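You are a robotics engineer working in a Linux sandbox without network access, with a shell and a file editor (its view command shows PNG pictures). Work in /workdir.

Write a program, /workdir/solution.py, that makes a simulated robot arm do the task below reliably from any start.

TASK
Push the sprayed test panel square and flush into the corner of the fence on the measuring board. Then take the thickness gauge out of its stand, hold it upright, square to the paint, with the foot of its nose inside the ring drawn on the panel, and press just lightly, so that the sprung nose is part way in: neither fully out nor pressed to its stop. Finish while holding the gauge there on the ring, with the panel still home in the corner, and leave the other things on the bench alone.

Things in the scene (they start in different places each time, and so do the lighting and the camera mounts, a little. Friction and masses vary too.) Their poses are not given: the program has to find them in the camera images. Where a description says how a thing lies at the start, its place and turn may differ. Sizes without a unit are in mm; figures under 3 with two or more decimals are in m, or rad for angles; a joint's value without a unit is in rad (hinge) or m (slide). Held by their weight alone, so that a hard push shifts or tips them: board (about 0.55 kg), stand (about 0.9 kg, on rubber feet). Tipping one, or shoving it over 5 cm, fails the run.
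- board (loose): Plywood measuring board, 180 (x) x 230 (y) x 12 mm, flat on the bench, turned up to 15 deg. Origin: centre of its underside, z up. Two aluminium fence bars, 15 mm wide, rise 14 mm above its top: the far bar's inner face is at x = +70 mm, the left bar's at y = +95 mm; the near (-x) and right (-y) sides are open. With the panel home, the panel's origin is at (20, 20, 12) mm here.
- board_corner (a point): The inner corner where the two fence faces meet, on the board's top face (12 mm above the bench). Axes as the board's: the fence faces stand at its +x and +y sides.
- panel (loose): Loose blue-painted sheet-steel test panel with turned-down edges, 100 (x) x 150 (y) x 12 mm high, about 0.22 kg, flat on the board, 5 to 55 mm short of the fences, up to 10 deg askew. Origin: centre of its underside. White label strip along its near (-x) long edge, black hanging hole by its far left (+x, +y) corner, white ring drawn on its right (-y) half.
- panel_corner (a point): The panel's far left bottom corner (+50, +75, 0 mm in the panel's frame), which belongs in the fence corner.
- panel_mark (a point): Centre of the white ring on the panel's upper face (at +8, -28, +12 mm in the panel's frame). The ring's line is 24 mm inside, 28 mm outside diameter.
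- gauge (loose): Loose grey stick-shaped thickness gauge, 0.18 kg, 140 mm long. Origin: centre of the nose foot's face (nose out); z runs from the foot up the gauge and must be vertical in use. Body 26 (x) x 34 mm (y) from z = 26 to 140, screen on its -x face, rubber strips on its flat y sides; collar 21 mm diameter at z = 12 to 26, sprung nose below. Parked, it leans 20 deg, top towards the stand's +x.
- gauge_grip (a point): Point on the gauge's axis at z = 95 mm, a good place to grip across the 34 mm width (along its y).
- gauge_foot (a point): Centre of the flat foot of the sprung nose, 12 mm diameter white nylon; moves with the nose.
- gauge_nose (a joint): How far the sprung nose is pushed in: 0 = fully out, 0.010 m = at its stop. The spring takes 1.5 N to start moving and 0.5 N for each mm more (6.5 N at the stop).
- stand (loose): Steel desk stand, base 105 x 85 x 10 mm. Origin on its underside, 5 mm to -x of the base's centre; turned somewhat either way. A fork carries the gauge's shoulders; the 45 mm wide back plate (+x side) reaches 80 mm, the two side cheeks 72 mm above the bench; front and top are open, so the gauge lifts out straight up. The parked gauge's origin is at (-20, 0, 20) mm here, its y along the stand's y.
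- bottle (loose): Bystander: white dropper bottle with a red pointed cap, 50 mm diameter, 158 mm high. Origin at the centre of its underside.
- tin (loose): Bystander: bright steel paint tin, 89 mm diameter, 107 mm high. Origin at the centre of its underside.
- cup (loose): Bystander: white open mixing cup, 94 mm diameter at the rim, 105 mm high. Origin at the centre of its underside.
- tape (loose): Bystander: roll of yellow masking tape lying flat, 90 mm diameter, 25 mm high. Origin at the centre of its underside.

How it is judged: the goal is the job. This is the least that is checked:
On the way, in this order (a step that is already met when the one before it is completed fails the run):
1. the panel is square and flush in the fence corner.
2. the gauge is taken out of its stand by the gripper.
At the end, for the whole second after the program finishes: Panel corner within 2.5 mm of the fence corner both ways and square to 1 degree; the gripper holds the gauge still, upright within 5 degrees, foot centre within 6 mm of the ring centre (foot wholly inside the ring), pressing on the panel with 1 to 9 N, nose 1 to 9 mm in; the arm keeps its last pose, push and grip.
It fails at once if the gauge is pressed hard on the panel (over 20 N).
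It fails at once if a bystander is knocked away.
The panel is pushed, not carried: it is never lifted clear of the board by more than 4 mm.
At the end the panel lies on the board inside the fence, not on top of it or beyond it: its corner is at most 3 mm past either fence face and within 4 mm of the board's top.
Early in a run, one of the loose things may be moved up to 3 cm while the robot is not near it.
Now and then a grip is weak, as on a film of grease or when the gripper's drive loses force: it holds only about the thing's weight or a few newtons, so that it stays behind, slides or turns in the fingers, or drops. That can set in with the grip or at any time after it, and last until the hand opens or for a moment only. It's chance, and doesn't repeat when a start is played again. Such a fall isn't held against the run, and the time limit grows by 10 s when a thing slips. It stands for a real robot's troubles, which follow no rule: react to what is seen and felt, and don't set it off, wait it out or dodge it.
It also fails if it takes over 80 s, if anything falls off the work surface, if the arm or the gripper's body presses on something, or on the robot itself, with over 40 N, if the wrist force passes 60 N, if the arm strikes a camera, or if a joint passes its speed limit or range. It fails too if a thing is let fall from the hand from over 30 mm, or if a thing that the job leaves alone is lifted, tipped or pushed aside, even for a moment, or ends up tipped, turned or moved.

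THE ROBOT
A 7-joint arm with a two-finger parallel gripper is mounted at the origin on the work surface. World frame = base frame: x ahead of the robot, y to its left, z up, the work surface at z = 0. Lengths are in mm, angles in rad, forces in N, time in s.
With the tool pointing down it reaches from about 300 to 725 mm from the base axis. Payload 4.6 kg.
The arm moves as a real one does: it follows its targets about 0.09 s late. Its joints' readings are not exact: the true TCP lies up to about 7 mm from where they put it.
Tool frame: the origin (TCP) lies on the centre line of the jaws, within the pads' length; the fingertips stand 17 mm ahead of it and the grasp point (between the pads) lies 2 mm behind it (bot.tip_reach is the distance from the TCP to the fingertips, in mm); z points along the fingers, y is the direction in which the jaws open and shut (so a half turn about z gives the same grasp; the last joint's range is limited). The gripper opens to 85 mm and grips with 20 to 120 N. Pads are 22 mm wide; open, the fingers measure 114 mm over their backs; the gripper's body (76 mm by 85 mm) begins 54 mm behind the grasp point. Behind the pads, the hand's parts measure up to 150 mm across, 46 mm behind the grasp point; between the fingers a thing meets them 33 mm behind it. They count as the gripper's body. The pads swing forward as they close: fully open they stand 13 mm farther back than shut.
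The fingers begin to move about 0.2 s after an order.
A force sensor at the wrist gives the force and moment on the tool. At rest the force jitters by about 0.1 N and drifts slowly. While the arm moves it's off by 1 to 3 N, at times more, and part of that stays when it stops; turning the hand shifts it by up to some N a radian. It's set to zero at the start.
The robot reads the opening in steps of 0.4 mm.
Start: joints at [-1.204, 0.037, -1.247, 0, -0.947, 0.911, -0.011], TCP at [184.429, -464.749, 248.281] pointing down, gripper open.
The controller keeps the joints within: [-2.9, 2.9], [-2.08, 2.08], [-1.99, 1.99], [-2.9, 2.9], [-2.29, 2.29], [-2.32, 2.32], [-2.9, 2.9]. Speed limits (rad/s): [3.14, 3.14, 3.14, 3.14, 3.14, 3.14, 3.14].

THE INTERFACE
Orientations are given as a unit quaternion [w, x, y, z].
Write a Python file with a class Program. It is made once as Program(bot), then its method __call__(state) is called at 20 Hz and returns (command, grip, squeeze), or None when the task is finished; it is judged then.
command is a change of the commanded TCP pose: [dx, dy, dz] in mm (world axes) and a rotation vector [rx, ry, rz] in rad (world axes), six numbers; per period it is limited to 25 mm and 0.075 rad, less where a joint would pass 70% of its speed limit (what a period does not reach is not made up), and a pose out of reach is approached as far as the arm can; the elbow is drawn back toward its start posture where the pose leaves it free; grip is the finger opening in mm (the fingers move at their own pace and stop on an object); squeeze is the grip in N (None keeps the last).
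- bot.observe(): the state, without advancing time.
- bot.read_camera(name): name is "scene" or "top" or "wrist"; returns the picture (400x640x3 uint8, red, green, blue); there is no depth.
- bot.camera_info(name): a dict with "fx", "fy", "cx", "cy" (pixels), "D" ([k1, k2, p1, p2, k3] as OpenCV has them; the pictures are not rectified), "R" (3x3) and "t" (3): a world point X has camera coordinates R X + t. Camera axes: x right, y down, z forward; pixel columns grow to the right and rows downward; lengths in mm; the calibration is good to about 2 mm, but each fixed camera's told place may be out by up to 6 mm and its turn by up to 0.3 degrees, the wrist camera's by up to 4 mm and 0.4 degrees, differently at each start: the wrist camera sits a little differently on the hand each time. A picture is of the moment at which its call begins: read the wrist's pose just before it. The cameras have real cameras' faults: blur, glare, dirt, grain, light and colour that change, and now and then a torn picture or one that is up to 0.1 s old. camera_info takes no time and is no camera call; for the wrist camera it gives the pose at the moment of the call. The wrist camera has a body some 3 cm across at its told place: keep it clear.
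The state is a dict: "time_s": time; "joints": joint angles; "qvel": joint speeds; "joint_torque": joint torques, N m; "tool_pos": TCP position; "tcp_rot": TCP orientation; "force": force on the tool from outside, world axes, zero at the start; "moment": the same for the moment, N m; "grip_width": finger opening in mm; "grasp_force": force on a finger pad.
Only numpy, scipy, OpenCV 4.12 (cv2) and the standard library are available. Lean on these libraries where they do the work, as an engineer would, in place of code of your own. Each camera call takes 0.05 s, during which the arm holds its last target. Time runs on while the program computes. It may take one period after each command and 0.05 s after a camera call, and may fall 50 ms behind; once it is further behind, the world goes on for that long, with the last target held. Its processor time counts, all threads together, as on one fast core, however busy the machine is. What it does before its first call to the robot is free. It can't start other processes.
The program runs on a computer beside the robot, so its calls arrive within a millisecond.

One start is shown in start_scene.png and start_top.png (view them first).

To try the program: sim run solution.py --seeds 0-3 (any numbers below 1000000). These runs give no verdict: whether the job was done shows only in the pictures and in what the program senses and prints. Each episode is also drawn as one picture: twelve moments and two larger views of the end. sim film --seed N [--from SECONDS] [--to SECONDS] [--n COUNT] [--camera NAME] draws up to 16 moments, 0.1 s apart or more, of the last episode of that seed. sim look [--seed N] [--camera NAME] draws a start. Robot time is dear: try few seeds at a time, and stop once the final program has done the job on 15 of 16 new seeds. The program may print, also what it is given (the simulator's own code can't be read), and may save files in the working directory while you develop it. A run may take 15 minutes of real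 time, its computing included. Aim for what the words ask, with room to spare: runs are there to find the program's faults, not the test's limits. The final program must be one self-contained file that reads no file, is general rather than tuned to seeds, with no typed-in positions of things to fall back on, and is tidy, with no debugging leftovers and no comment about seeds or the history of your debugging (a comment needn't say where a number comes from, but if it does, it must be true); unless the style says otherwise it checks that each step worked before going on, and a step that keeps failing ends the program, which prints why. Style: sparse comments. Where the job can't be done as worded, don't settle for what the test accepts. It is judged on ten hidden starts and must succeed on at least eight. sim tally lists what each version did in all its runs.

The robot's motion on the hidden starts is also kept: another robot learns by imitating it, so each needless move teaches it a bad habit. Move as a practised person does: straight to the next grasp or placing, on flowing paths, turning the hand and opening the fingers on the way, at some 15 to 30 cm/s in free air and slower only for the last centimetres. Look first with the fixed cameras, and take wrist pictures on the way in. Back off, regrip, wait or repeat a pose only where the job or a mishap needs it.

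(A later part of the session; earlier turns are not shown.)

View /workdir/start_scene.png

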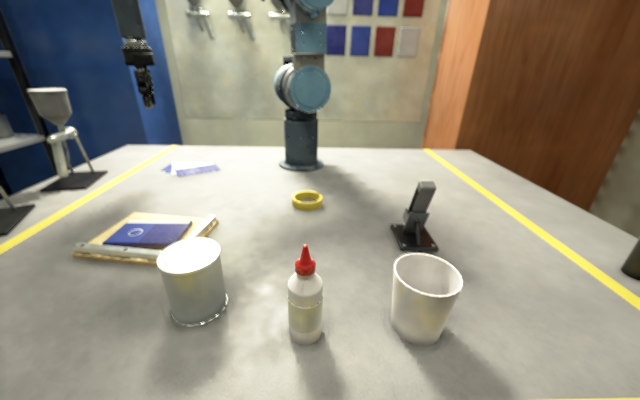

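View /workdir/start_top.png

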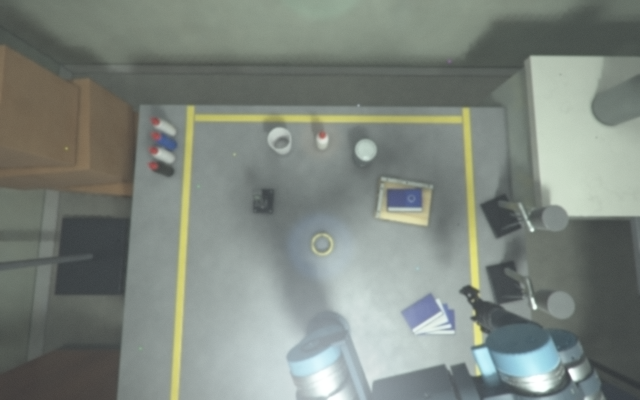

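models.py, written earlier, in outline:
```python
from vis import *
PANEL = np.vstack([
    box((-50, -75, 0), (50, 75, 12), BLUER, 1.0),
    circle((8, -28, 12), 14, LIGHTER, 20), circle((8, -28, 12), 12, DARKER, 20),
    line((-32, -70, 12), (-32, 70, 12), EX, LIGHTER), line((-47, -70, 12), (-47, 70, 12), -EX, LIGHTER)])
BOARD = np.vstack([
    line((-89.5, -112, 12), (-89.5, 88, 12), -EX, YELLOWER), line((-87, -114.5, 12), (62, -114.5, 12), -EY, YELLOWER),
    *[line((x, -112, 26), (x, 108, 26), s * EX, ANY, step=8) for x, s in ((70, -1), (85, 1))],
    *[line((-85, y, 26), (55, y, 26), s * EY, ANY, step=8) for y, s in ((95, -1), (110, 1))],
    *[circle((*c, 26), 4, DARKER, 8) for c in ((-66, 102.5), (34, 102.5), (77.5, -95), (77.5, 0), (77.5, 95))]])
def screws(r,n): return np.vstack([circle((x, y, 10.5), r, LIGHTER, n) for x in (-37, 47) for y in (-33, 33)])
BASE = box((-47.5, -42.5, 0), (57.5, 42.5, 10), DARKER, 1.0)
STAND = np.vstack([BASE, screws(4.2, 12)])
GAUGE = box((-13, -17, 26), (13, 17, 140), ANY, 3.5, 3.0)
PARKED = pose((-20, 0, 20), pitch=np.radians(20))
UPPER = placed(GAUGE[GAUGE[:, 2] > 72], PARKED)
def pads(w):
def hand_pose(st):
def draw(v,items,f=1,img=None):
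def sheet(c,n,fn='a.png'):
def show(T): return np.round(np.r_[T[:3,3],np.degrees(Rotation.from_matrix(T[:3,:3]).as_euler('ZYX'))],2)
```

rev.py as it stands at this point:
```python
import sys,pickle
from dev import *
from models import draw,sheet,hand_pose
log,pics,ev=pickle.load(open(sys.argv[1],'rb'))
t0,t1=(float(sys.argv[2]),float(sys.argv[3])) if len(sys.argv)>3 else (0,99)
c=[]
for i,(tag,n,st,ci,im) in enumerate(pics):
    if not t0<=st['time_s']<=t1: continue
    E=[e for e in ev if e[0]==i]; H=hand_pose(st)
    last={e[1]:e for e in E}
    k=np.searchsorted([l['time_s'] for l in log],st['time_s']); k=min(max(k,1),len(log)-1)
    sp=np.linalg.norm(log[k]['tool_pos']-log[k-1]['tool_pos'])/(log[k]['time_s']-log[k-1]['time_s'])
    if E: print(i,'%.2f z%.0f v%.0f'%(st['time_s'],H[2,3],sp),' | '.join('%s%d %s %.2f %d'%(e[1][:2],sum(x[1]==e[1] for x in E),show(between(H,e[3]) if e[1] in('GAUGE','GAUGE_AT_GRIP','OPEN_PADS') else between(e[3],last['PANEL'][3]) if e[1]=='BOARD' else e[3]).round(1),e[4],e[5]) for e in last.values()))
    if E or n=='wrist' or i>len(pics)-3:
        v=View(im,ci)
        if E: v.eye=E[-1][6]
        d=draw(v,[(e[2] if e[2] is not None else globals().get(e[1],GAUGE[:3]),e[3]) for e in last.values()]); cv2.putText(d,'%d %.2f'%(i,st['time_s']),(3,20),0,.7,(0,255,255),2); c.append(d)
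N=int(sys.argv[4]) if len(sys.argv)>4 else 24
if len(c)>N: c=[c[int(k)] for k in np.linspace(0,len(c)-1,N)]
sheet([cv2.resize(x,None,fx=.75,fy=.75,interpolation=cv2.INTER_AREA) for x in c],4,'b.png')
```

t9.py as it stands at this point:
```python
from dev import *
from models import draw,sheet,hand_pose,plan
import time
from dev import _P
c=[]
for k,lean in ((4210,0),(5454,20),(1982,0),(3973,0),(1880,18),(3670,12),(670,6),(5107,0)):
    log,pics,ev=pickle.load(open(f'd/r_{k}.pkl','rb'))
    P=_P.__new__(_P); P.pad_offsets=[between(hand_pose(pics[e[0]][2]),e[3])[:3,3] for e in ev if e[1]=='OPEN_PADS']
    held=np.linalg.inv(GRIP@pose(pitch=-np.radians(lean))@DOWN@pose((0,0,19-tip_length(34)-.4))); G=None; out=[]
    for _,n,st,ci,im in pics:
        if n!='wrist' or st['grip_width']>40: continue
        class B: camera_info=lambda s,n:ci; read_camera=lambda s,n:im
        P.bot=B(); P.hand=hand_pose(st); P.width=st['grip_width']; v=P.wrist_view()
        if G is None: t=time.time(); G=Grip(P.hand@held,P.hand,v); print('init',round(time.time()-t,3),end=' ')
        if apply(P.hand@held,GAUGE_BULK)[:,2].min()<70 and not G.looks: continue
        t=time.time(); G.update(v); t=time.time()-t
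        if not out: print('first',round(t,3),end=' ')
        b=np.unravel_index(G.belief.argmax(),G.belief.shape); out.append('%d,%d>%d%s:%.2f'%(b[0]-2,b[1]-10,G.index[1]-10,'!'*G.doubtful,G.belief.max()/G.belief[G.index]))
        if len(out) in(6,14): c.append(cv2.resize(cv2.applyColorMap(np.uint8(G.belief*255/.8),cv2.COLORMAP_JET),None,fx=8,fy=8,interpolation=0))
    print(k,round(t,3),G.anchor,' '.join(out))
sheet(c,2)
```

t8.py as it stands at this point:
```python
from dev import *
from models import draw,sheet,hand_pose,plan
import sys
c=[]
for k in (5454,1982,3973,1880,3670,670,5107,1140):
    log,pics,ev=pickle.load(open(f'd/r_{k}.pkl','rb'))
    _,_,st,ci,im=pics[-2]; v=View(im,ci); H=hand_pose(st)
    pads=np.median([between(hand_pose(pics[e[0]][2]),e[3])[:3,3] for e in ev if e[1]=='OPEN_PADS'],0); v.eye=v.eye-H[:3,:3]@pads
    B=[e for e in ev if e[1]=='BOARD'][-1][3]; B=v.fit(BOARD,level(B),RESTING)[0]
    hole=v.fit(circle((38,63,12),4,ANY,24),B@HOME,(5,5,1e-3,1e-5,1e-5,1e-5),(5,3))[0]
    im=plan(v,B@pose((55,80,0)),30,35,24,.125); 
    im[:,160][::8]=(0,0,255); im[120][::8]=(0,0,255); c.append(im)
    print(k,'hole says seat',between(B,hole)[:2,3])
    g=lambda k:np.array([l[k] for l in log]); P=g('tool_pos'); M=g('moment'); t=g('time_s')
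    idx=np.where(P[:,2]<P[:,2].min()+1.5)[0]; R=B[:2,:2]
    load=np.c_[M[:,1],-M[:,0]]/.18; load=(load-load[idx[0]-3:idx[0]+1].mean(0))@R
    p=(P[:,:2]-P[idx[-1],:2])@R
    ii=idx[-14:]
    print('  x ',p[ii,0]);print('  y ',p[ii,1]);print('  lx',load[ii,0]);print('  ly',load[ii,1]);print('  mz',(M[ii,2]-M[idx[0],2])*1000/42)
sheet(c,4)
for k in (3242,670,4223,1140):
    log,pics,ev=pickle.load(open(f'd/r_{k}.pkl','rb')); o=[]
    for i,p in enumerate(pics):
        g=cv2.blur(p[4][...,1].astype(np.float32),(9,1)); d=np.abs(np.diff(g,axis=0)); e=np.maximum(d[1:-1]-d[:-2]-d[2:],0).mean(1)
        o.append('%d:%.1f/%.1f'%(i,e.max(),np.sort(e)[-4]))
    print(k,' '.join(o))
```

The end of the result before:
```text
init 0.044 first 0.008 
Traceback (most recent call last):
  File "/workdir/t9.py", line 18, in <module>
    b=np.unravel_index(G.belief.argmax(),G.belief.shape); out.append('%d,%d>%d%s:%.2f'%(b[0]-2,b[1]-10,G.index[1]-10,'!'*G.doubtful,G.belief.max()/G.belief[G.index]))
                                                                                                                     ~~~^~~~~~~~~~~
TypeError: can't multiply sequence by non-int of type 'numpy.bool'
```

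```bash
cd /workdir; sed -i "s/'!'\*G.doubtful/'!'*int(G.doubtful)/" t9.py; python3 t9.py; sim run dev.py --seeds 0,8,19,11,30,49
```

```text
init 0.045 first 0.008 4210 0.008 (2, 10) 12,-7>0:1.15 -1,2>0:1.18 -1,2>0:1.15 -1,1>0:1.12 -1,1>1:1.08 -1,1>1:1.05 -1,1>1:1.01 0,1>1:1.00 0,1>1:1.00 0,1>1:1.00 0,1>1:1.00 0,1>1:1.00 0,1>1:1.00 0,1>1:1.00 0,1>1:1.00 0,0>0:1.00 0,1>0:1.00 0,1>1:1.00 0,1>1:1.00 0,0>0:1.00
init 0.046 first 0.008 5454 0.008 (2, 10) 2,18>0:1.27 2,18>0:1.15 2,-1>0:1.19 2,-1>-1:1.14 2,-1>-1:1.11 2,-1>-1:1.08 2,-1>-1:1.07 2,-1>-1:1.05 2,-1>-1:1.04 2,-1>-1:1.05 2,-1>-1:1.05 2,-1>-1:1.04 2,-1>-1:1.05 2,-1>-1:1.05 2,-1>-1:1.06 2,-1>-1:1.07 2,-1>-1:1.06 2,-1>-1:1.07 2,-1>-1:1.07
init 0.039 first 0.008 1982 0.008 (2, 10) -2,-1>0:1.40 -2,-1>0:1.43 -2,-1>0:1.45 -2,-1>-2:1.02 -2,-1>-2:1.04 -2,-1>-2:1.06 -2,-1>-2:1.06 -2,-1>-2:1.08 -2,-1>-2:1.08 -2,-1>-2:1.07 -2,-1>-2:1.07 -2,-1>-2:1.07 -2,-1>-2:1.10 -2,-1>-2:1.12 -2,-1>-2:1.10
init 0.042 first 0.008 3973 0.008 (2, 10) 0,0>0:1.00 0,0>0:1.00 -1,1>0:1.02 -1,1>0:1.04 -1,1>0:1.03 -1,1>0:1.02 -1,1>0:1.02 -1,0>0:1.02 -1,0>0:1.02 6,-5>0!:1.03 -1,0>0:1.02 -1,0>0:1.03 -1,0>0:1.02 -1,0>0:1.01 -1,0>-1:1.04 -1,0>-1:1.03 -1,0>-1:1.04 -1,0>-1:1.04
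init 0.039 first 0.007 1880 0.007 (2, 10) -1,21>0:2.56 7,16>0:1.64 3,0>0:1.36 -1,34>0:1.54 -2,36>0:1.31 4,0>0:1.22 4,0>0:1.40 4,0>0:1.56 4,0>0:1.75 5,0>-6!:1.26 4,0>1:1.85 4,0>1:1.62 4,0>1:1.51 5,0>0!:1.41 5,-1>0!:1.31 4,-1>0:1.27 5,-1>0!:1.24 5,-1>0!:1.22 5,-1>0!:1.23
init 0.041 first 0.008 3670 0.008 (2, 10) -1,0>0:1.07 -1,0>0:1.08 -1,0>0:1.07 -1,0>0:1.08 -1,0>0:1.09 -1,0>0:1.12 -1,0>0:1.13 -1,0>0:1.13 -1,0>0:1.13 -1,0>0:1.13 -1,0>0:1.14 -1,0>0:1.13 -1,0>-1:1.14 -1,0>-1:1.12
init 0.039 first 0.008 670 0.008 (2, 10) -2,15>0:1.01 0,0>0:1.00 0,0>0:1.00 0,0>0:1.00 0,0>0:1.00 0,0>0:1.00 -1,1>0:1.01 -1,1>-1:1.01 -1,1>0:1.03 -1,1>0:1.03 -1,1>0:1.03 -1,1>0:1.02 -1,1>0:1.01 -1,1>0:1.01 1,-1>0:1.01 1,-1>0:1.00 -1,1>0:1.02 -1,1>0:1.03 -1,1>0:1.03 -1,1>0:1.02
init 0.04 first 0.008 5107 0.008 (2, 10) 12,1>0:1.21 7,-5>0:1.01 7,-5>0:1.02 6,-4>1!:1.01 6,-4>1!:1.00 0,1>1:1.00 0,1>1:1.00 0,1>1:1.00 0,1>1:1.00 0,1>1:1.00 0,1>1:1.00 0,1>1:1.00 0,1>1:1.00 1,-1>1:1.01 1,-1>1:1.03 1,-1>0:1.04 1,-1>0:1.05 1,-1>0:1.06 1,-1>0:1.07 1,-1>0:1.08
seed 0: ran (15.16 s, 0.21 s of it while the program computed)
  peaks (forces smoothed over 0.04 s; joint_speed as a share of its limit): {'wrist_N': 7.44, 'joint_speed': 0.36}
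  printed:
    seat [ 1.02 -1.76 12.    6.9   0.    0.  ] panel [552.22 157.09  12.79  -6.79   0.12   0.06] pads [-2.24  1.78 -0.7 ] 7
    felt True True [1.51 2.29] 1.0162067648143815
    lean 0.0 seats [18.99 19.52  0.01 19.21 19.2   0.   19.46 19.29  0.01]
    seats [18.74 20.21  0.   18.76 20.19  0.   18.78 20.17  0.  ] grip (2, np.int64(9)) (2, 10) False
    press -1.5 3.47559774637723 [ 0.8   0.01 -5.53]
    /workdir/d/r_3242.pkl
seed 8: ran (16.67 s, 0.12 s of it while the program computed)
  peaks (forces smoothed over 0.04 s; joint_speed as a share of its limit): {'wrist_N': 5.54, 'joint_speed': 0.36}
  printed:
    seat [ -9.28 -17.95  12.    -6.29   0.     0.  ] panel [542.14 201.84  12.72   1.83  -0.03  -0.17] pads [-0.72 -0.77 -0.55] 7
    felt True True [1.7  1.49] 0.6341923660830985
    lean 2.0 seats [19.55 18.68 -0.   19.61 19.04 -0.   20.09 19.7  -0.01]
    seats [19.79 19.32 -0.   19.81 19.32 -0.   19.47 19.31 -0.  ] grip (2, np.int64(10)) (2, 10) False
    press -1.0 3.712703962415186 [ 0.57 -0.2  -5.31]
    /workdir/d/r_670.pkl
seed 19: ran (24.9 s, 0.15 s of it while the program computed)
  peaks (forces smoothed over 0.04 s; joint_speed as a share of its limit): {'wrist_N': 14.51, 'joint_speed': 0.48}
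  printed:
    seat [-23.62  -3.43  12.     2.4    0.     0.  ] panel [ 465.19 -105.61   12.41  -10.44   -0.32   -0.22] pads [-0.81 -1.47  0.34] 7
    felt True True [2.19 0.69] 0.57487100106052
    lean 4.0 seats [19.72 19.56  0.   19.85 19.19 -0.   20.27 19.85  0.  ]
    seats [19.35 19.82 -0.01 19.39 19.75 -0.01 19.34 19.75 -0.01] grip (2, np.int64(10)) (2, 10) False
    press -1.5 3.784722217239951 [ 1.37 -0.62 -6.11]
    /workdir/d/r_2817.pkl
seed 11: ran (17.37 s, 0.17 s of it while the program computed)
  peaks (forces smoothed over 0.04 s; joint_speed as a share of its limit): {'wrist_N': 3.82, 'joint_speed': 0.42}
  printed:
    seat [ -6.29 -14.31  12.     2.99   0.     0.  ] panel [449.31 111.08  12.37 -10.46  -0.05  -0.2 ] pads [-2.9   1.77  1.47] 7
    felt True True [1.52 1.49] 0.5853141017752209
    lean 0.0 seats [19.51 19.98  0.   19.61 20.21 -0.   19.74 19.93 -0.  ]
    seats [19.88 19.88  0.01 19.83 19.9   0.01 19.84 19.91  0.  ] grip (2, np.int64(10)) (2, 10) False
    press -1.0 4.0306004176352 [ 0.29 -0.23 -5.61]
    /workdir/d/r_5447.pkl
seed 30: ran (8.89 s, 0.14 s of it while the program computed)
  peaks (forces smoothed over 0.04 s; joint_speed as a share of its limit): {'wrist_N': 3.42, 'joint_speed': 0.24}
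  printed:
    seat [ -6.86 -17.89  12.     7.73   0.     0.  ] panel [611.54 126.06  13.21  10.49   0.17  -0.33] pads [-2.22  0.63  2.19] 7
    felt True True [0.88 2.29] 0.7088067508460063
    7.4 s: the panel is not flush in the corner
    Giving up: stop
    /workdir/d/r_4694.pkl
seed 49: ran (9.08 s, 0.08 s of it while the program computed)
  peaks (forces smoothed over 0.04 s; joint_speed as a share of its limit): {'wrist_N': 2.88, 'joint_speed': 0.19}
  printed:
    seat [-20.34 -15.92  12.     4.6    0.     0.  ] panel [476.02 276.41  12.46   8.35   0.13  -0.03] pads [ 1.84  1.95 -0.05] 7
    felt True True [2.57 1.49] 1.1193684863997126
    7.6 s: the panel is not flush in the corner
    Giving up: stop
    /workdir/d/r_6001.pkl
seed 0 drawn, picture: /workdir/pics/film_33_0.png
seed 8 drawn, picture: /workdir/pics/film_33_8.png
seed 11 drawn, picture: /workdir/pics/film_33_11.png
seed 19 drawn, picture: /workdir/pics/film_33_19.png
seed 30 drawn, picture: /workdir/pics/film_33_30.png
seed 49 drawn, picture: /workdir/pics/film_33_49.png
6 run
```

```bash
cd /workdir; cat > t8.py <<'E'
from dev import *
from models import draw,sheet,hand_pose,plan
import sys
c=[]
for k in sys.argv[1:]:
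    log,pics,ev=pickle.load(open(f'd/r_{k}.pkl','rb'))
    _,_,st,ci,im=pics[-2]; v=View(im,ci); H=hand_pose(st)
    pads=np.median([between(hand_pose(pics[e[0]][2]),e[3])[:3,3] for e in ev if e[1]=='OPEN_PADS'],0); v.eye=v.eye-H[:3,:3]@pads
    B=[e for e in ev if e[1]=='BOARD'][-1][3]; B=v.fit(BOARD,level(B),RESTING)[0]
    hole=v.fit(circle((38,63,12),4,ANY,24),B@HOME,(5,5,1e-3,1e-5,1e-5,1e-5),(5,3))[0]
    im=plan(v,B@pose((10,30,0)),75,85,24,.25); 
    im[:,80][::8]=(0,0,255); im[60][::8]=(0,0,255); c.append(im)
    print(k,'hole says seat',between(B,hole)[:2,3])
    g=lambda k:np.array([l[k] for l in log]); P=g('tool_pos'); M=g('moment'); t=g('time_s')
    idx=np.where(P[:,2]<P[:,2].min()+1.5)[0]; idx=idx[idx>idx[-1]-60]; R=B[:2,:2]
    load=np.c_[M[:,1],-M[:,0]]/.18; load=(load-load[idx[0]-3:idx[0]+1].mean(0))@R
    p=(P[:,:2]-P[idx[-1],:2])@R
    ii=idx[-22:]
    print('  x ',p[ii,0].round(1));print('  y ',p[ii,1].round(1));print('  lx',load[ii,0].round(1));print('  ly',load[ii,1].round(1));print('  mz',((M[ii,2]-M[idx[0],2])*1000/42).round(1))
sheet(c,3)
E
python3 t8.py 3242 670 2817 5447 4694 6001; python3 rev.py d/r_4694.pkl 5 30 4; cp b.png c.png;  python3 rev.py d/r_6001.pkl 5 30 4; python3 -c "
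import cv2,numpy as np;cv2.imwrite('b.png',np.vstack([cv2.imread('c.png'),cv2.imread('b.png')]))"
```

View /workdir/a.png

View /workdir/b.png

```text
3242 hole says seat [18.21 18.97]
  x  [-11.3 -10.   -8.8  -7.8  -6.9  -5.9  -4.8  -3.8  -2.9  -2.   -1.2  -0.6  -0.3  -0.2  -0.1  -0.1  -0.1  -0.1  -0.    0.   -0.    0. ]
  y  [-16.4 -13.6 -11.2  -9.4  -8.   -7.   -6.4  -6.   -5.8  -5.8  -5.8  -5.6  -5.3  -4.7  -4.   -3.1  -2.3  -1.4  -0.6  -0.1   0.    0. ]
  lx [0.7 0.7 0.7 0.8 0.7 0.8 0.8 0.7 1.2 1.8 1.6 1.7 1.5 1.2 1.1 1.1 1.1 0.8 0.2 0.3 0.2 0.6]
  ly [ 0.8  0.7  0.6  0.6  0.5  0.4  0.3  0.2 -0.1 -0.4 -0.   0.   0.6  1.   1.   1.1  0.9  1.9  1.4  1.5  1.6  1.3]
  mz [ 0.8  0.5  0.7  0.6  0.5  0.5  0.7  0.7  0.9  1.2  1.   0.5 -0.4 -1.3 -1.5 -1.5 -1.6 -2.2 -1.6 -1.1 -1.3 -1.7]
670 hole says seat [19.8  18.62]
  x  [-15.8 -13.4 -11.4  -9.7  -8.2  -6.9  -5.7  -4.5  -3.4  -2.4  -1.6  -0.9  -0.4  -0.2  -0.1  -0.1  -0.1  -0.1  -0.   -0.   -0.    0. ]
  y  [-14.4 -12.1 -10.2  -8.7  -7.4  -6.5  -5.8  -5.5  -5.3  -5.1  -5.   -4.8  -4.7  -4.4  -3.9  -3.1  -2.3  -1.4  -0.6  -0.1  -0.    0. ]
  lx [0.4 0.3 0.4 0.4 0.4 0.5 0.6 0.6 0.6 0.7 2.  1.7 1.7 1.6 1.4 1.4 1.4 1.4 1.5 1.5 1.4 1.7]
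  ly [ 0.5  0.5  0.5  0.5  0.5  0.5  0.3  0.3  0.3  0.3 -0.5 -0.1  0.   1.5  1.5  1.4  1.4  1.4  1.2  1.3  1.2  0.8]
  mz [0.2 0.2 0.2 0.2 0.3 0.6 0.7 0.9 0.9 0.9 1.7 1.5 1.2 1.  1.  1.1 0.7 0.8 1.  1.1 1.  1.1]
2817 hole says seat [19.77 18.95]
  x  [-21.5 -17.9 -14.9 -12.4 -10.3  -8.6  -7.1  -5.8  -4.6  -3.6  -2.6  -1.9  -1.1  -0.6  -0.4  -0.3  -0.3  -0.2  -0.1  -0.1  -0.1   0. ]
  y  [-13.8 -11.4  -9.5  -7.9  -6.7  -5.8  -5.1  -4.8  -4.7  -4.7  -4.7  -4.7  -4.7  -4.3  -3.7  -2.9  -2.1  -1.3  -0.5  -0.1   0.    0. ]
  lx [0.5 0.5 0.4 0.4 0.5 0.5 0.5 0.5 0.9 0.8 0.8 1.6 1.6 1.3 1.1 1.4 1.5 1.2 1.4 1.4 1.4 1.3]
  ly [0.4 0.3 0.4 0.4 0.3 0.3 0.3 0.3 0.8 0.7 0.8 0.5 0.5 1.1 1.3 1.5 1.5 1.3 1.4 1.4 1.3 0.9]
  mz [0.7 0.8 0.7 0.9 0.9 1.  0.8 0.9 1.4 1.4 1.3 1.8 1.8 1.8 1.9 2.  2.5 1.9 2.3 2.3 2.3 1.9]
5447 hole says seat [19.51 19.06]
  x  [-16.  -13.6 -11.5  -9.8  -8.3  -7.1  -5.8  -4.7  -3.7  -2.7  -1.9  -1.1  -0.5  -0.2  -0.1  -0.1  -0.   -0.   -0.   -0.   -0.    0. ]
  y  [-20.3 -16.4 -13.2 -10.6  -8.6  -7.   -6.   -5.4  -5.1  -5.   -5.   -5.1  -4.8  -4.5  -3.9  -3.1  -2.3  -1.4  -0.6  -0.2  -0.    0. ]
  lx [0.3 0.4 0.4 0.4 0.4 0.5 0.5 0.6 0.6 1.7 1.7 1.5 1.6 1.4 1.2 1.1 1.1 1.1 1.1 1.1 0.8 0.4]
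  ly [ 0.5  0.4  0.4  0.4  0.4  0.4  0.3  0.3  0.3 -0.4 -0.2 -0.1  0.1  0.9  1.2  1.2  1.2  1.2  1.1  1.2  1.1  0.6]
  mz [ 0.3  0.3  0.2  0.3  0.5  0.5  0.3  0.7  0.8  1.5  1.2  1.1  0.6 -0.5 -1.4 -1.6 -1.5 -1.8 -1.8 -1.7 -1.5 -0.7]
4694 hole says seat [20. 20.]
  x  [-11.5 -10.2  -9.   -7.9  -6.9  -6.   -5.   -3.9  -2.8  -2.   -1.1  -0.5  -0.3  -0.2  -0.2  -0.2  -0.2  -0.1  -0.1  -0.1  -0.    0. ]
  y  [-17.8 -15.  -12.6 -10.6  -9.   -7.7  -6.8  -6.4  -6.3  -6.2  -6.1  -5.9  -5.3  -4.6  -3.8  -3.   -2.1  -1.3  -0.5  -0.1   0.    0. ]
  lx [0.5 0.4 0.5 0.4 0.5 0.4 0.5 0.5 1.6 1.4 1.3 1.2 1.1 0.9 1.  0.9 0.9 0.4 0.1 0.3 0.2 0.3]
  ly [ 0.6  0.6  0.5  0.4  0.4  0.4  0.2  0.2 -0.4  0.   0.   0.3  0.8  0.9  0.8  0.9  0.8  1.6  1.4  1.4  1.4  1.2]
  mz [ 0.6  0.7  0.7  0.4  0.3  0.7  1.1  0.7  1.5  1.1  0.8  0.8 -0.5 -0.9 -0.8 -0.9 -0.9 -1.3 -1.1 -0.9 -0.9 -0.9]
6001 hole says seat [20. 20.]
  x  [-14.3 -12.3 -10.6  -9.1  -7.8  -6.6  -5.4  -4.5  -3.5  -2.7  -1.8  -1.   -0.5  -0.2  -0.1  -0.   -0.   -0.   -0.   -0.   -0.1   0. ]
  y  [-13.  -10.9  -9.1  -7.7  -6.6  -5.8  -5.4  -5.   -4.9  -5.   -5.1  -5.1  -4.9  -4.6  -4.   -3.2  -2.4  -1.5  -0.7  -0.2  -0.    0. ]
  lx [0.8 0.8 0.7 0.8 0.8 0.8 0.8 0.8 1.3 1.4 2.6 2.  1.9 1.6 1.3 1.5 1.4 1.4 1.3 1.3 1.1 1.3]
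  ly [0.8 0.7 0.7 0.7 0.6 0.5 0.6 0.5 0.8 1.  0.8 0.5 0.8 1.7 1.7 1.7 1.8 1.8 1.7 1.6 1.6 1.3]
  mz [1.3 1.  1.3 0.8 0.9 1.2 1.5 1.  1.9 1.8 2.8 2.  2.6 2.9 2.5 2.4 2.  1.9 2.  1.4 1.5 1.9]
13 7.14 z95 v204 PA1 [637.  166.5  12.9   4.5  -0.2  -0. ] 0.92 142
14 7.29 z127 v206 PA1 [637.3 166.8  12.6   4.5  -0.2   0. ] 0.94 147 | BO3 [18.4 17.9 11.   0.7  0.2 -0. ] 0.74 61 | ot2 [637.4 167.   13.6   4.4  -0.4   0.1] 0.93 134
15 7.44 z163 v207 PA1 [637.6 167.3  12.8   4.3  -0.2   0.1] 0.94 149 | BO2 [18.3 18.  10.9  0.6 -0.1 -0.3] 0.75 93 | ot2 [637.8 167.5  13.8   4.2  -0.1   0.4] 0.92 132
13 7.33 z94 v203 PA1 [516.  315.9  12.5   3.9  -0.    0.1] 0.96 131
14 7.48 z126 v209 PA1 [516.  316.   11.9   3.9  -0.    0.2] 0.97 148 | BO2 [19.8 17.8 10.4 -0.1 -0.2  0. ] 0.72 54 | ot2 [516.3 316.3  13.4   3.9   0.1   0.1] 0.94 133
15 7.63 z162 v201 PA1 [516.3 316.3  11.7   3.8  -0.    0.1] 0.97 150 | BO2 [19.7 17.6 10.2 -0.1 -0.4 -0.2] 0.78 92 | ot2 [516.5 316.6  13.5   3.7   0.4   0.4] 1.00 141
```

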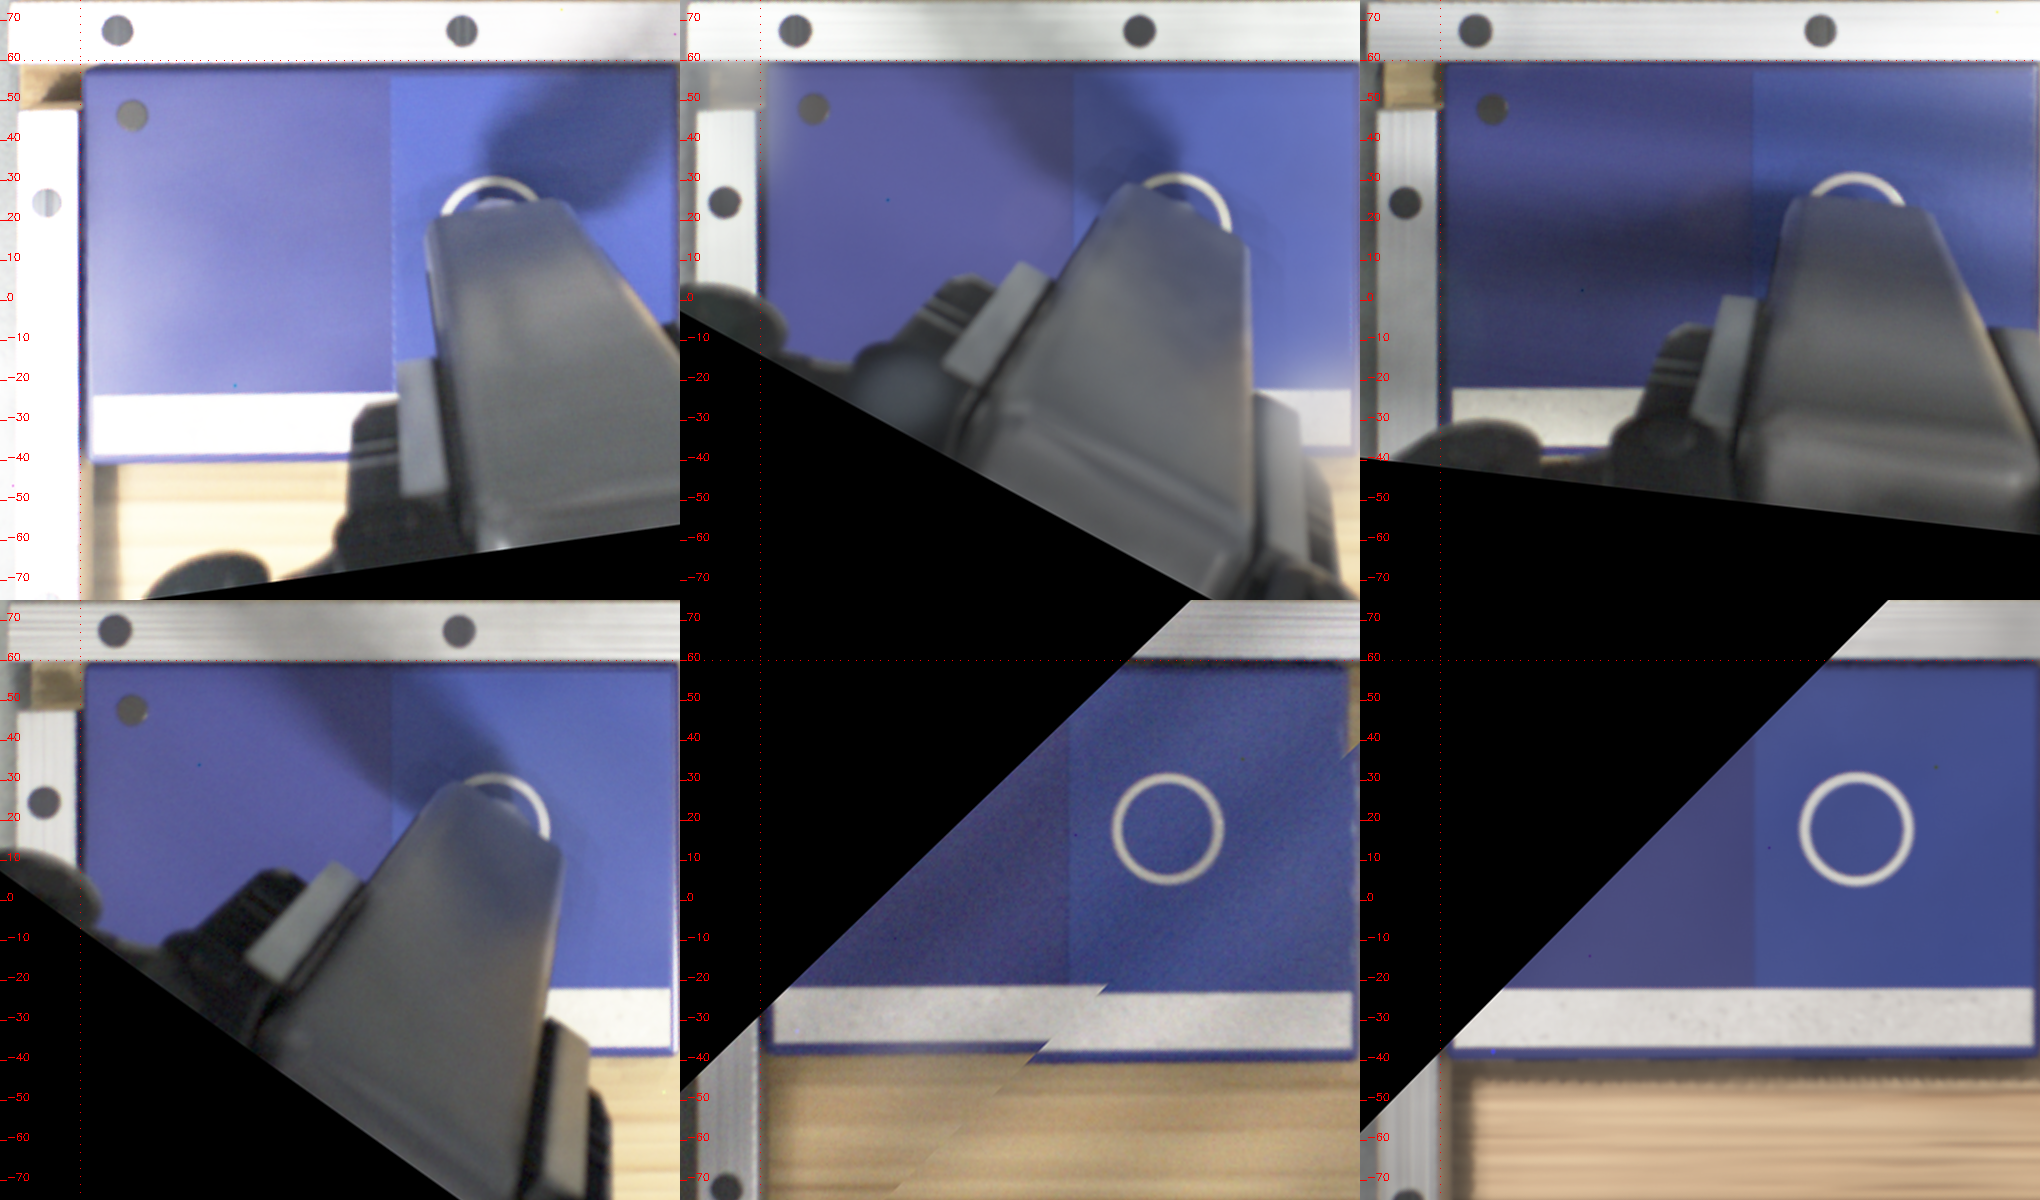

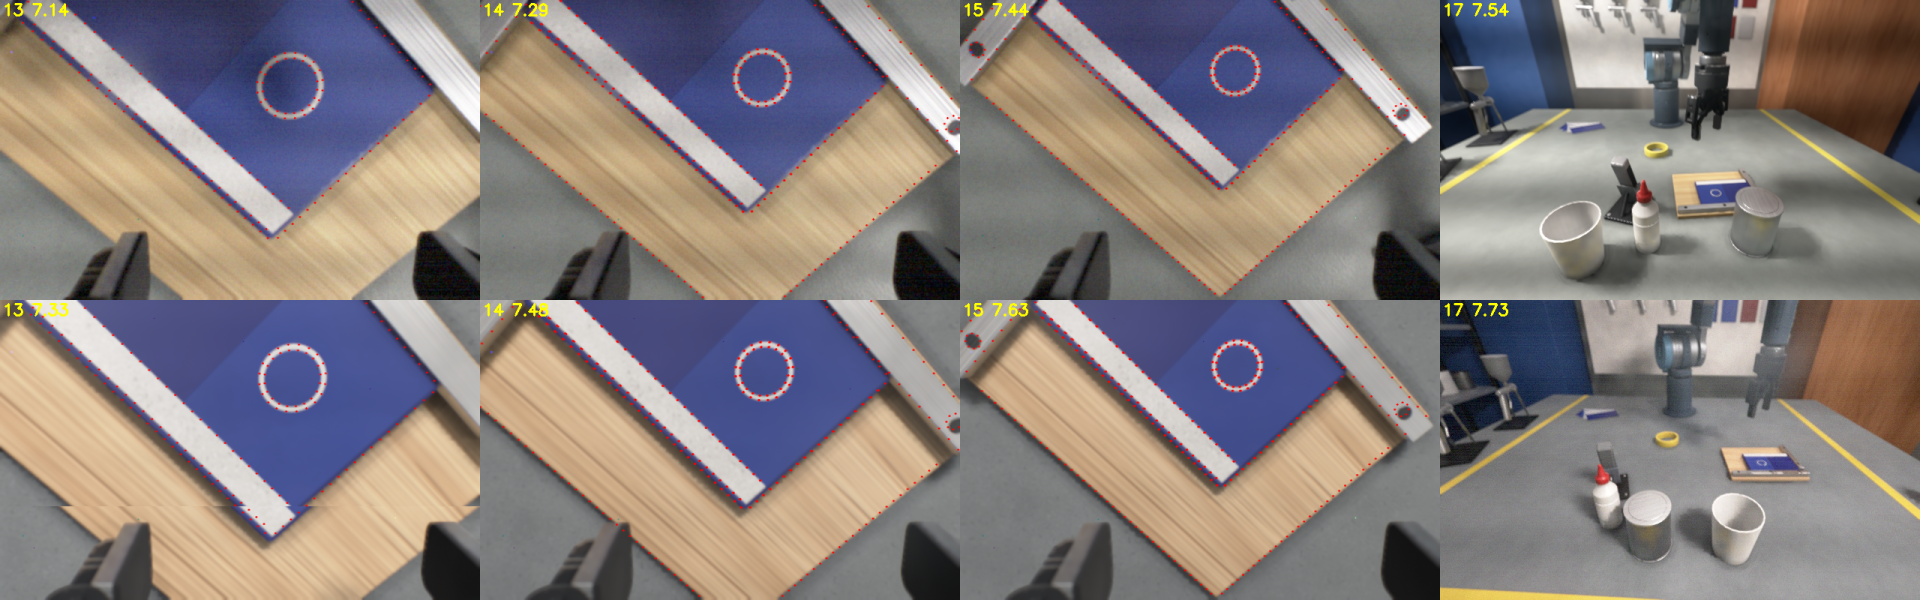

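```bash
cd /workdir; cat > t11.py <<'E'
from dev import *
from models import hand_pose
import glob
AX=[EZ,EY,-EY,EZ,-EY,EY,EZ]; LN=[295.29,277.35,197.93,197.93,139.3,175.385,175.385]
def twist(st):
    R=np.eye(3);p=np.array([0,0,147.645]);ax=[];o=[]
    L=[147.645,277.35,197.93,197.93,139.3,175.385,175.385]
    for a,q,l in zip(AX,st['joints'],L):
        ax.append(R@a);o.append(p.copy());R=R@Rotation.from_rotvec(a*q).as_matrix();p=p+R@EZ*l
    w=st['qvel']@np.array(ax); v=st['qvel']@np.cross(ax,st['tool_pos']-np.array(o)); return v,w
class RV(View):
    tau=0;delta=0
    def project(s,P):
        uv=View.project(s,P); t=s.tau*(uv[...,1:]-200)/400+s.delta
        return View.project(s,P-(s.v+np.cross(s.w,P-s.h))*t)
res=[]
for f in ('4694','6001','670','5447','2817','3242'):
    log,pics,ev=pickle.load(open(f'd/r_{f}.pkl','rb'))
    for i in sorted({e[0] for e in ev if e[1]=='BOARD'}):
        _,_,st,ci,im=pics[i]; e=[e for e in ev if e[0]==i and e[1]=='BOARD'][-1]; P=[e for e in ev if e[0]==i and e[1]=='PANEL'][-1][3]
        v=RV(im,ci); v.hide_tear()
        if v.fresh_rows<400 or st['grip_width']<80: continue
        v.eye=e[6]; v.v,v.w=twist(st); v.h=st['tool_pos']; row=[];seat=[]
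        for v.tau in (-.03,-.015,0,.015,.03,.045):
            B,s,n=v.fit(BOARD,level(e[3]),(20,20,8,.004,.004,.2),(9,6,3)); p,n_,sc,off,w=v.edges(BOARD,B,4)
            Pp=v.fit(PANEL[(PANEL[:,0]<45)&(PANEL[:,1]<70)],pose((0,0,12-between(B,P)[2,3]))@P,(20,20,.05,1e-4,1e-4,.1))[0]
            row.append(np.mean(np.minimum(abs(off*sc),2)[w>.3])); seat.append(between(B,Pp)[1,3])
        print(f,i,v.v.round(0),v.w.round(2),np.round(row,2),np.round(seat,1)); res.append(row)
print(np.mean(res,0).round(3))
E
python3 t11.py
```

```text
4694 6 [ 128.  177. -118.] [-0.    0.01  0.58] [0.92 0.84 0.41 0.31 0.75 0.72] [-15.  -16.1 -16.9 -17.2 -17.7 -18.5]
4694 7 [ 205.  192. -199.] [ 0.   -0.03  0.66] [0.73 0.82 0.66 0.5  0.79 0.79] [-15.4 -15.9 -16.6 -17.1 -17.2 -17.7]
4694 8 [   7.  -33. -211.] [ 0.   -0.04 -0.03] [0.75 0.5  0.24 0.31 0.58 0.86] [-17.9 -17.8 -17.7 -17.6 -17.7 -17.9]
4694 10 [  -5.  -41. -199.] [ 0.01 -0.06  0.04] [0.75 0.38 0.21 0.45 0.74 0.78] [-17.5 -17.7 -17.7 -17.9 -18.3 -18.4]
4694 14 [-20.  -4. 265.] [-0.01  0.07  0.  ] [1.08 1.14 0.98 0.6  0.46 0.83] [17.  17.7 18.5 19.6 20.  20.5]
4694 15 [-15.  -7. 241.] [-0.01  0.06 -0.01] [1.24 1.05 0.86 0.54 0.3  0.56] [17.2 17.6 18.5 19.5 20.  20.4]
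6001 6 [  75.  221. -104.] [-0.01  0.02  0.54] [0.8  0.75 0.48 0.11 0.6  0.67] [-13.5 -14.5 -15.5 -16.  -16.4 -17.6]
6001 7 [  88.  199. -175.] [ 0.   -0.01  0.44] [0.69 0.71 0.48 0.25 0.72 0.67] [-14.  -14.9 -15.8 -16.2 -16.6 -17.5]
6001 8 [  14.   37. -222.] [ 0.01 -0.03  0.12] [0.76 0.6  0.19 0.24 0.63 0.74] [-16.1 -16.3 -16.5 -16.5 -16.7 -17.2]
6001 14 [-15.  -9. 269.] [-0.03  0.05 -0.  ] [1.13 1.15 0.84 0.46 0.54 0.95] [16.7 17.2 18.1 19.3 19.5 19.7]
6001 15 [-10. -10. 233.] [-0.02  0.04 -0.01] [0.73 0.75 0.68 0.33 0.28 0.71] [15.6 16.9 18.4 19.4 19.7 20.1]
670 6 [ 104.  212. -101.] [-0.    0.01  0.54] [0.65 0.62 0.45 0.06 0.43 0.62] [-13.6 -15.1 -16.2 -16.8 -17.1 -17.6]
670 8 [  24.   42. -225.] [ 0.01 -0.03  0.16] [0.7  0.66 0.4  0.16 0.58 0.75] [-17.7 -17.8 -17.8 -17.7 -17.7 -17.7]
670 9 [ -15.  -23. -231.] [ 0.01 -0.04  0.02] [0.8  0.52 0.19 0.28 0.65 0.75] [-17.7 -17.7 -17.8 -17.7 -17.9 -18. ]
670 15 [-13.  -8. 226.] [-0.02  0.05 -0.  ] [1.2  0.98 0.73 0.33 0.24 0.59] [17.3 18.  19.1 19.9 20.3 20.7]
670 16 [ -7. -93. 144.] [-0.05  0.1  -0.31] [0.81 0.71 0.57 0.27 0.27 0.54] [16.8 17.9 19.2 20.  20.4 21.1]
670 18 [  16. -225.   58.] [-0.11  0.16 -0.75] [0.79 0.74 0.64 0.29 0.39 0.68] [16.5 18.1 19.7 20.7 21.6 23.3]
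5447 6 [ 149.  217. -134.] [-0.    0.    0.54] [0.81 0.74 0.37 0.23 0.63 0.64] [-10.8 -12.2 -13.2 -13.7 -14.7 -16. ]
5447 7 [  65.  129. -212.] [ 0.   -0.01  0.34] [0.77 0.6  0.29 0.29 0.68 0.73] [-11.9 -12.8 -13.7 -14.  -14.5 -15.4]
5447 8 [ -19.   -4. -251.] [ 0.   -0.02  0.05] [0.79 0.41 0.16 0.34 0.69 0.82] [-13.7 -14.  -14.1 -14.2 -14.5 -14.8]
5447 9 [ -21.  -23. -224.] [ 0.01 -0.05  0.  ] [0.83 0.39 0.18 0.44 0.84 0.86] [-13.9 -14.1 -14.2 -14.2 -14.6 -15. ]
5447 15 [ -9.  -5. 230.] [-0.01  0.04 -0.01] [1.17 0.97 0.69 0.31 0.19 0.52] [17.6 18.4 19.5 20.3 20.6 21. ]
5447 17 [  37. -198.  104.] [-0.08  0.21 -0.73] [0.92 0.79 0.61 0.3  0.69 0.65] [19.1 19.9 20.3 20.6 21.3 23.2]
5447 18 [  50. -212.   63.] [-0.06  0.21 -0.8 ] [0.79 0.7  0.49 0.23 0.28 0.51] [16.1 18.1 19.7 20.7 21.8 23.3]
2817 5 [144. 199. -59.] [-0.03  0.    0.66] [0.81 0.72 0.38 0.34 0.65 0.72] [ 0.3 -1.  -1.7 -2.4 -3.2 -4.2]
2817 6 [ 157.  151. -103.] [-0.03 -0.01  0.61] [0.8  0.71 0.34 0.33 0.64 0.74] [-0.  -1.2 -1.9 -2.5 -3.2 -4.1]
2817 7 [ 102.  117. -186.] [-0.02 -0.03  0.49] [0.97 0.73 0.4  0.34 0.71 0.87] [-0.9 -1.5 -2.  -2.5 -3.1 -3.7]
2817 9 [ -30.  -30. -234.] [-0.01 -0.04  0.02] [0.8  0.6  0.39 0.41 0.51 0.65] [-1.9 -2.1 -2.3 -2.7 -3.1 -3.3]
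2817 10 [ -25.  -29. -204.] [-0.01 -0.05  0.05] [0.89 0.63 0.47 0.51 0.5  0.63] [-2.3 -2.3 -2.3 -2.6 -3.2 -3.6]
2817 13 [-26.  -3.   4.] [ 0.02 -0.01  1.08] [0.58 0.51 0.37 0.24 0.36 0.51] [-3.6 -3.5 -3.4 -3.3 -3.2 -3.3]
2817 14 [-10. -12.   1.] [0.02 0.   1.27] [0.56 0.46 0.35 0.28 0.43 0.56] [-3.4 -3.4 -3.3 -3.2 -3.2 -3.3]
2817 15 [-17. -11.  -6.] [ 0.02 -0.    1.29] [0.66 0.46 0.28 0.21 0.36 0.55] [-3.3 -3.3 -3.3 -3.2 -3.3 -3.2]
2817 16 [-26. -12. -29.] [ 0.01 -0.    1.29] [0.65 0.45 0.27 0.25 0.4  0.59] [-3.2 -3.2 -3.2 -3.3 -3.3 -3.3]
2817 17 [-34. -18. -73.] [ 0.01 -0.01  1.29] [0.68 0.49 0.32 0.28 0.43 0.63] [-3.1 -3.2 -3.2 -3.3 -3.3 -3.4]
2817 18 [ -51.  -33. -185.] [ 0.   -0.03  1.3 ] [0.79 0.65 0.42 0.34 0.52 0.73] [-2.8 -3.  -3.2 -3.4 -3.5 -3.7]
2817 20 [ -25.  -35. -231.] [-0.02 -0.05  0.05] [0.5  0.22 0.12 0.3  0.53 0.61] [-3.3 -3.3 -3.4 -3.6 -4.  -4.4]
2817 21 [ -20.  -29. -210.] [-0.01 -0.04  0.02] [0.55 0.26 0.1  0.32 0.55 0.64] [-2.6 -2.9 -2.9 -2.6 -2.9 -2.5]
2817 25 [-14.   4. 273.] [0.02 0.05 0.  ] [0.85 0.81 0.73 0.46 0.54 0.9 ] [18.4 19.8 19.3 20.  20.5 20.9]
2817 26 [-11.   3. 235.] [0.01 0.04 0.  ] [1.17 0.97 0.72 0.38 0.32 0.72] [17.8 18.2 19.1 20.1 20.4 20.7]
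2817 27 [ 35. 106. 158.] [-0.02  0.1  -0.31] [0.87 0.78 0.56 0.37 0.56 0.84] [20.1 20.  19.9 19.9 20.  20.1]
2817 29 [ 93. 231.  63.] [-0.07  0.2  -0.81] [1.07 1.07 0.76 0.31 0.64 0.79] [20.5 20.2 19.9 19.9 20.2 20.8]
3242 6 [  93.  201. -121.] [-0.01  0.04  0.5 ] [0.74 0.63 0.37 0.25 0.55 0.8 ] [ 2.   0.4 -0.6 -1.3 -2.  -2.9]
3242 7 [  94.  145. -188.] [ 0.01 -0.04  0.48] [0.8  0.67 0.33 0.28 0.61 0.83] [ 1.   0.2 -0.7 -1.4 -1.9 -3. ]
3242 8 [  -4.    4. -236.] [ 0.01 -0.03  0.11] [0.78 0.63 0.25 0.23 0.57 1.03] [-0.6 -1.1 -1.5 -1.7 -2.1 -2.7]
3242 9 [ -18.  -23. -225.] [ 0.01 -0.04  0.01] [0.76 0.66 0.25 0.28 0.69 0.95] [-1.  -1.5 -1.7 -1.9 -2.4 -3.1]
3242 14 [-17.  -4. 269.] [-0.01  0.06 -0.  ] [1.09 1.14 0.8  0.42 0.47 0.87] [17.4 18.  18.7 19.5 19.9 20.7]
3242 15 [-13.  -8. 248.] [-0.01  0.05 -0.01] [1.29 1.12 0.8  0.51 0.45 0.77] [17.6 18.4 19.  19.6 19.9 20.5]
3242 16 [  -2. -101.  175.] [-0.05  0.17 -0.28] [0.95 0.88 0.79 0.45 0.39 0.72] [17.4 18.5 19.1 19.8 20.4 20.9]
3242 17 [  13. -221.  113.] [-0.12  0.3  -0.58] [0.84 0.89 0.72 0.43 0.4  0.57] [14.3 17.5 19.  20.1 20.9 22.5]
3242 18 [  14. -234.   61.] [-0.1   0.32 -0.63] [0.74 0.84 0.68 0.36 0.24 0.52] [15.4 17.3 19.1 20.1 21.1 22.7]
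[0.84 0.71 0.48 0.33 0.52 0.71]
```

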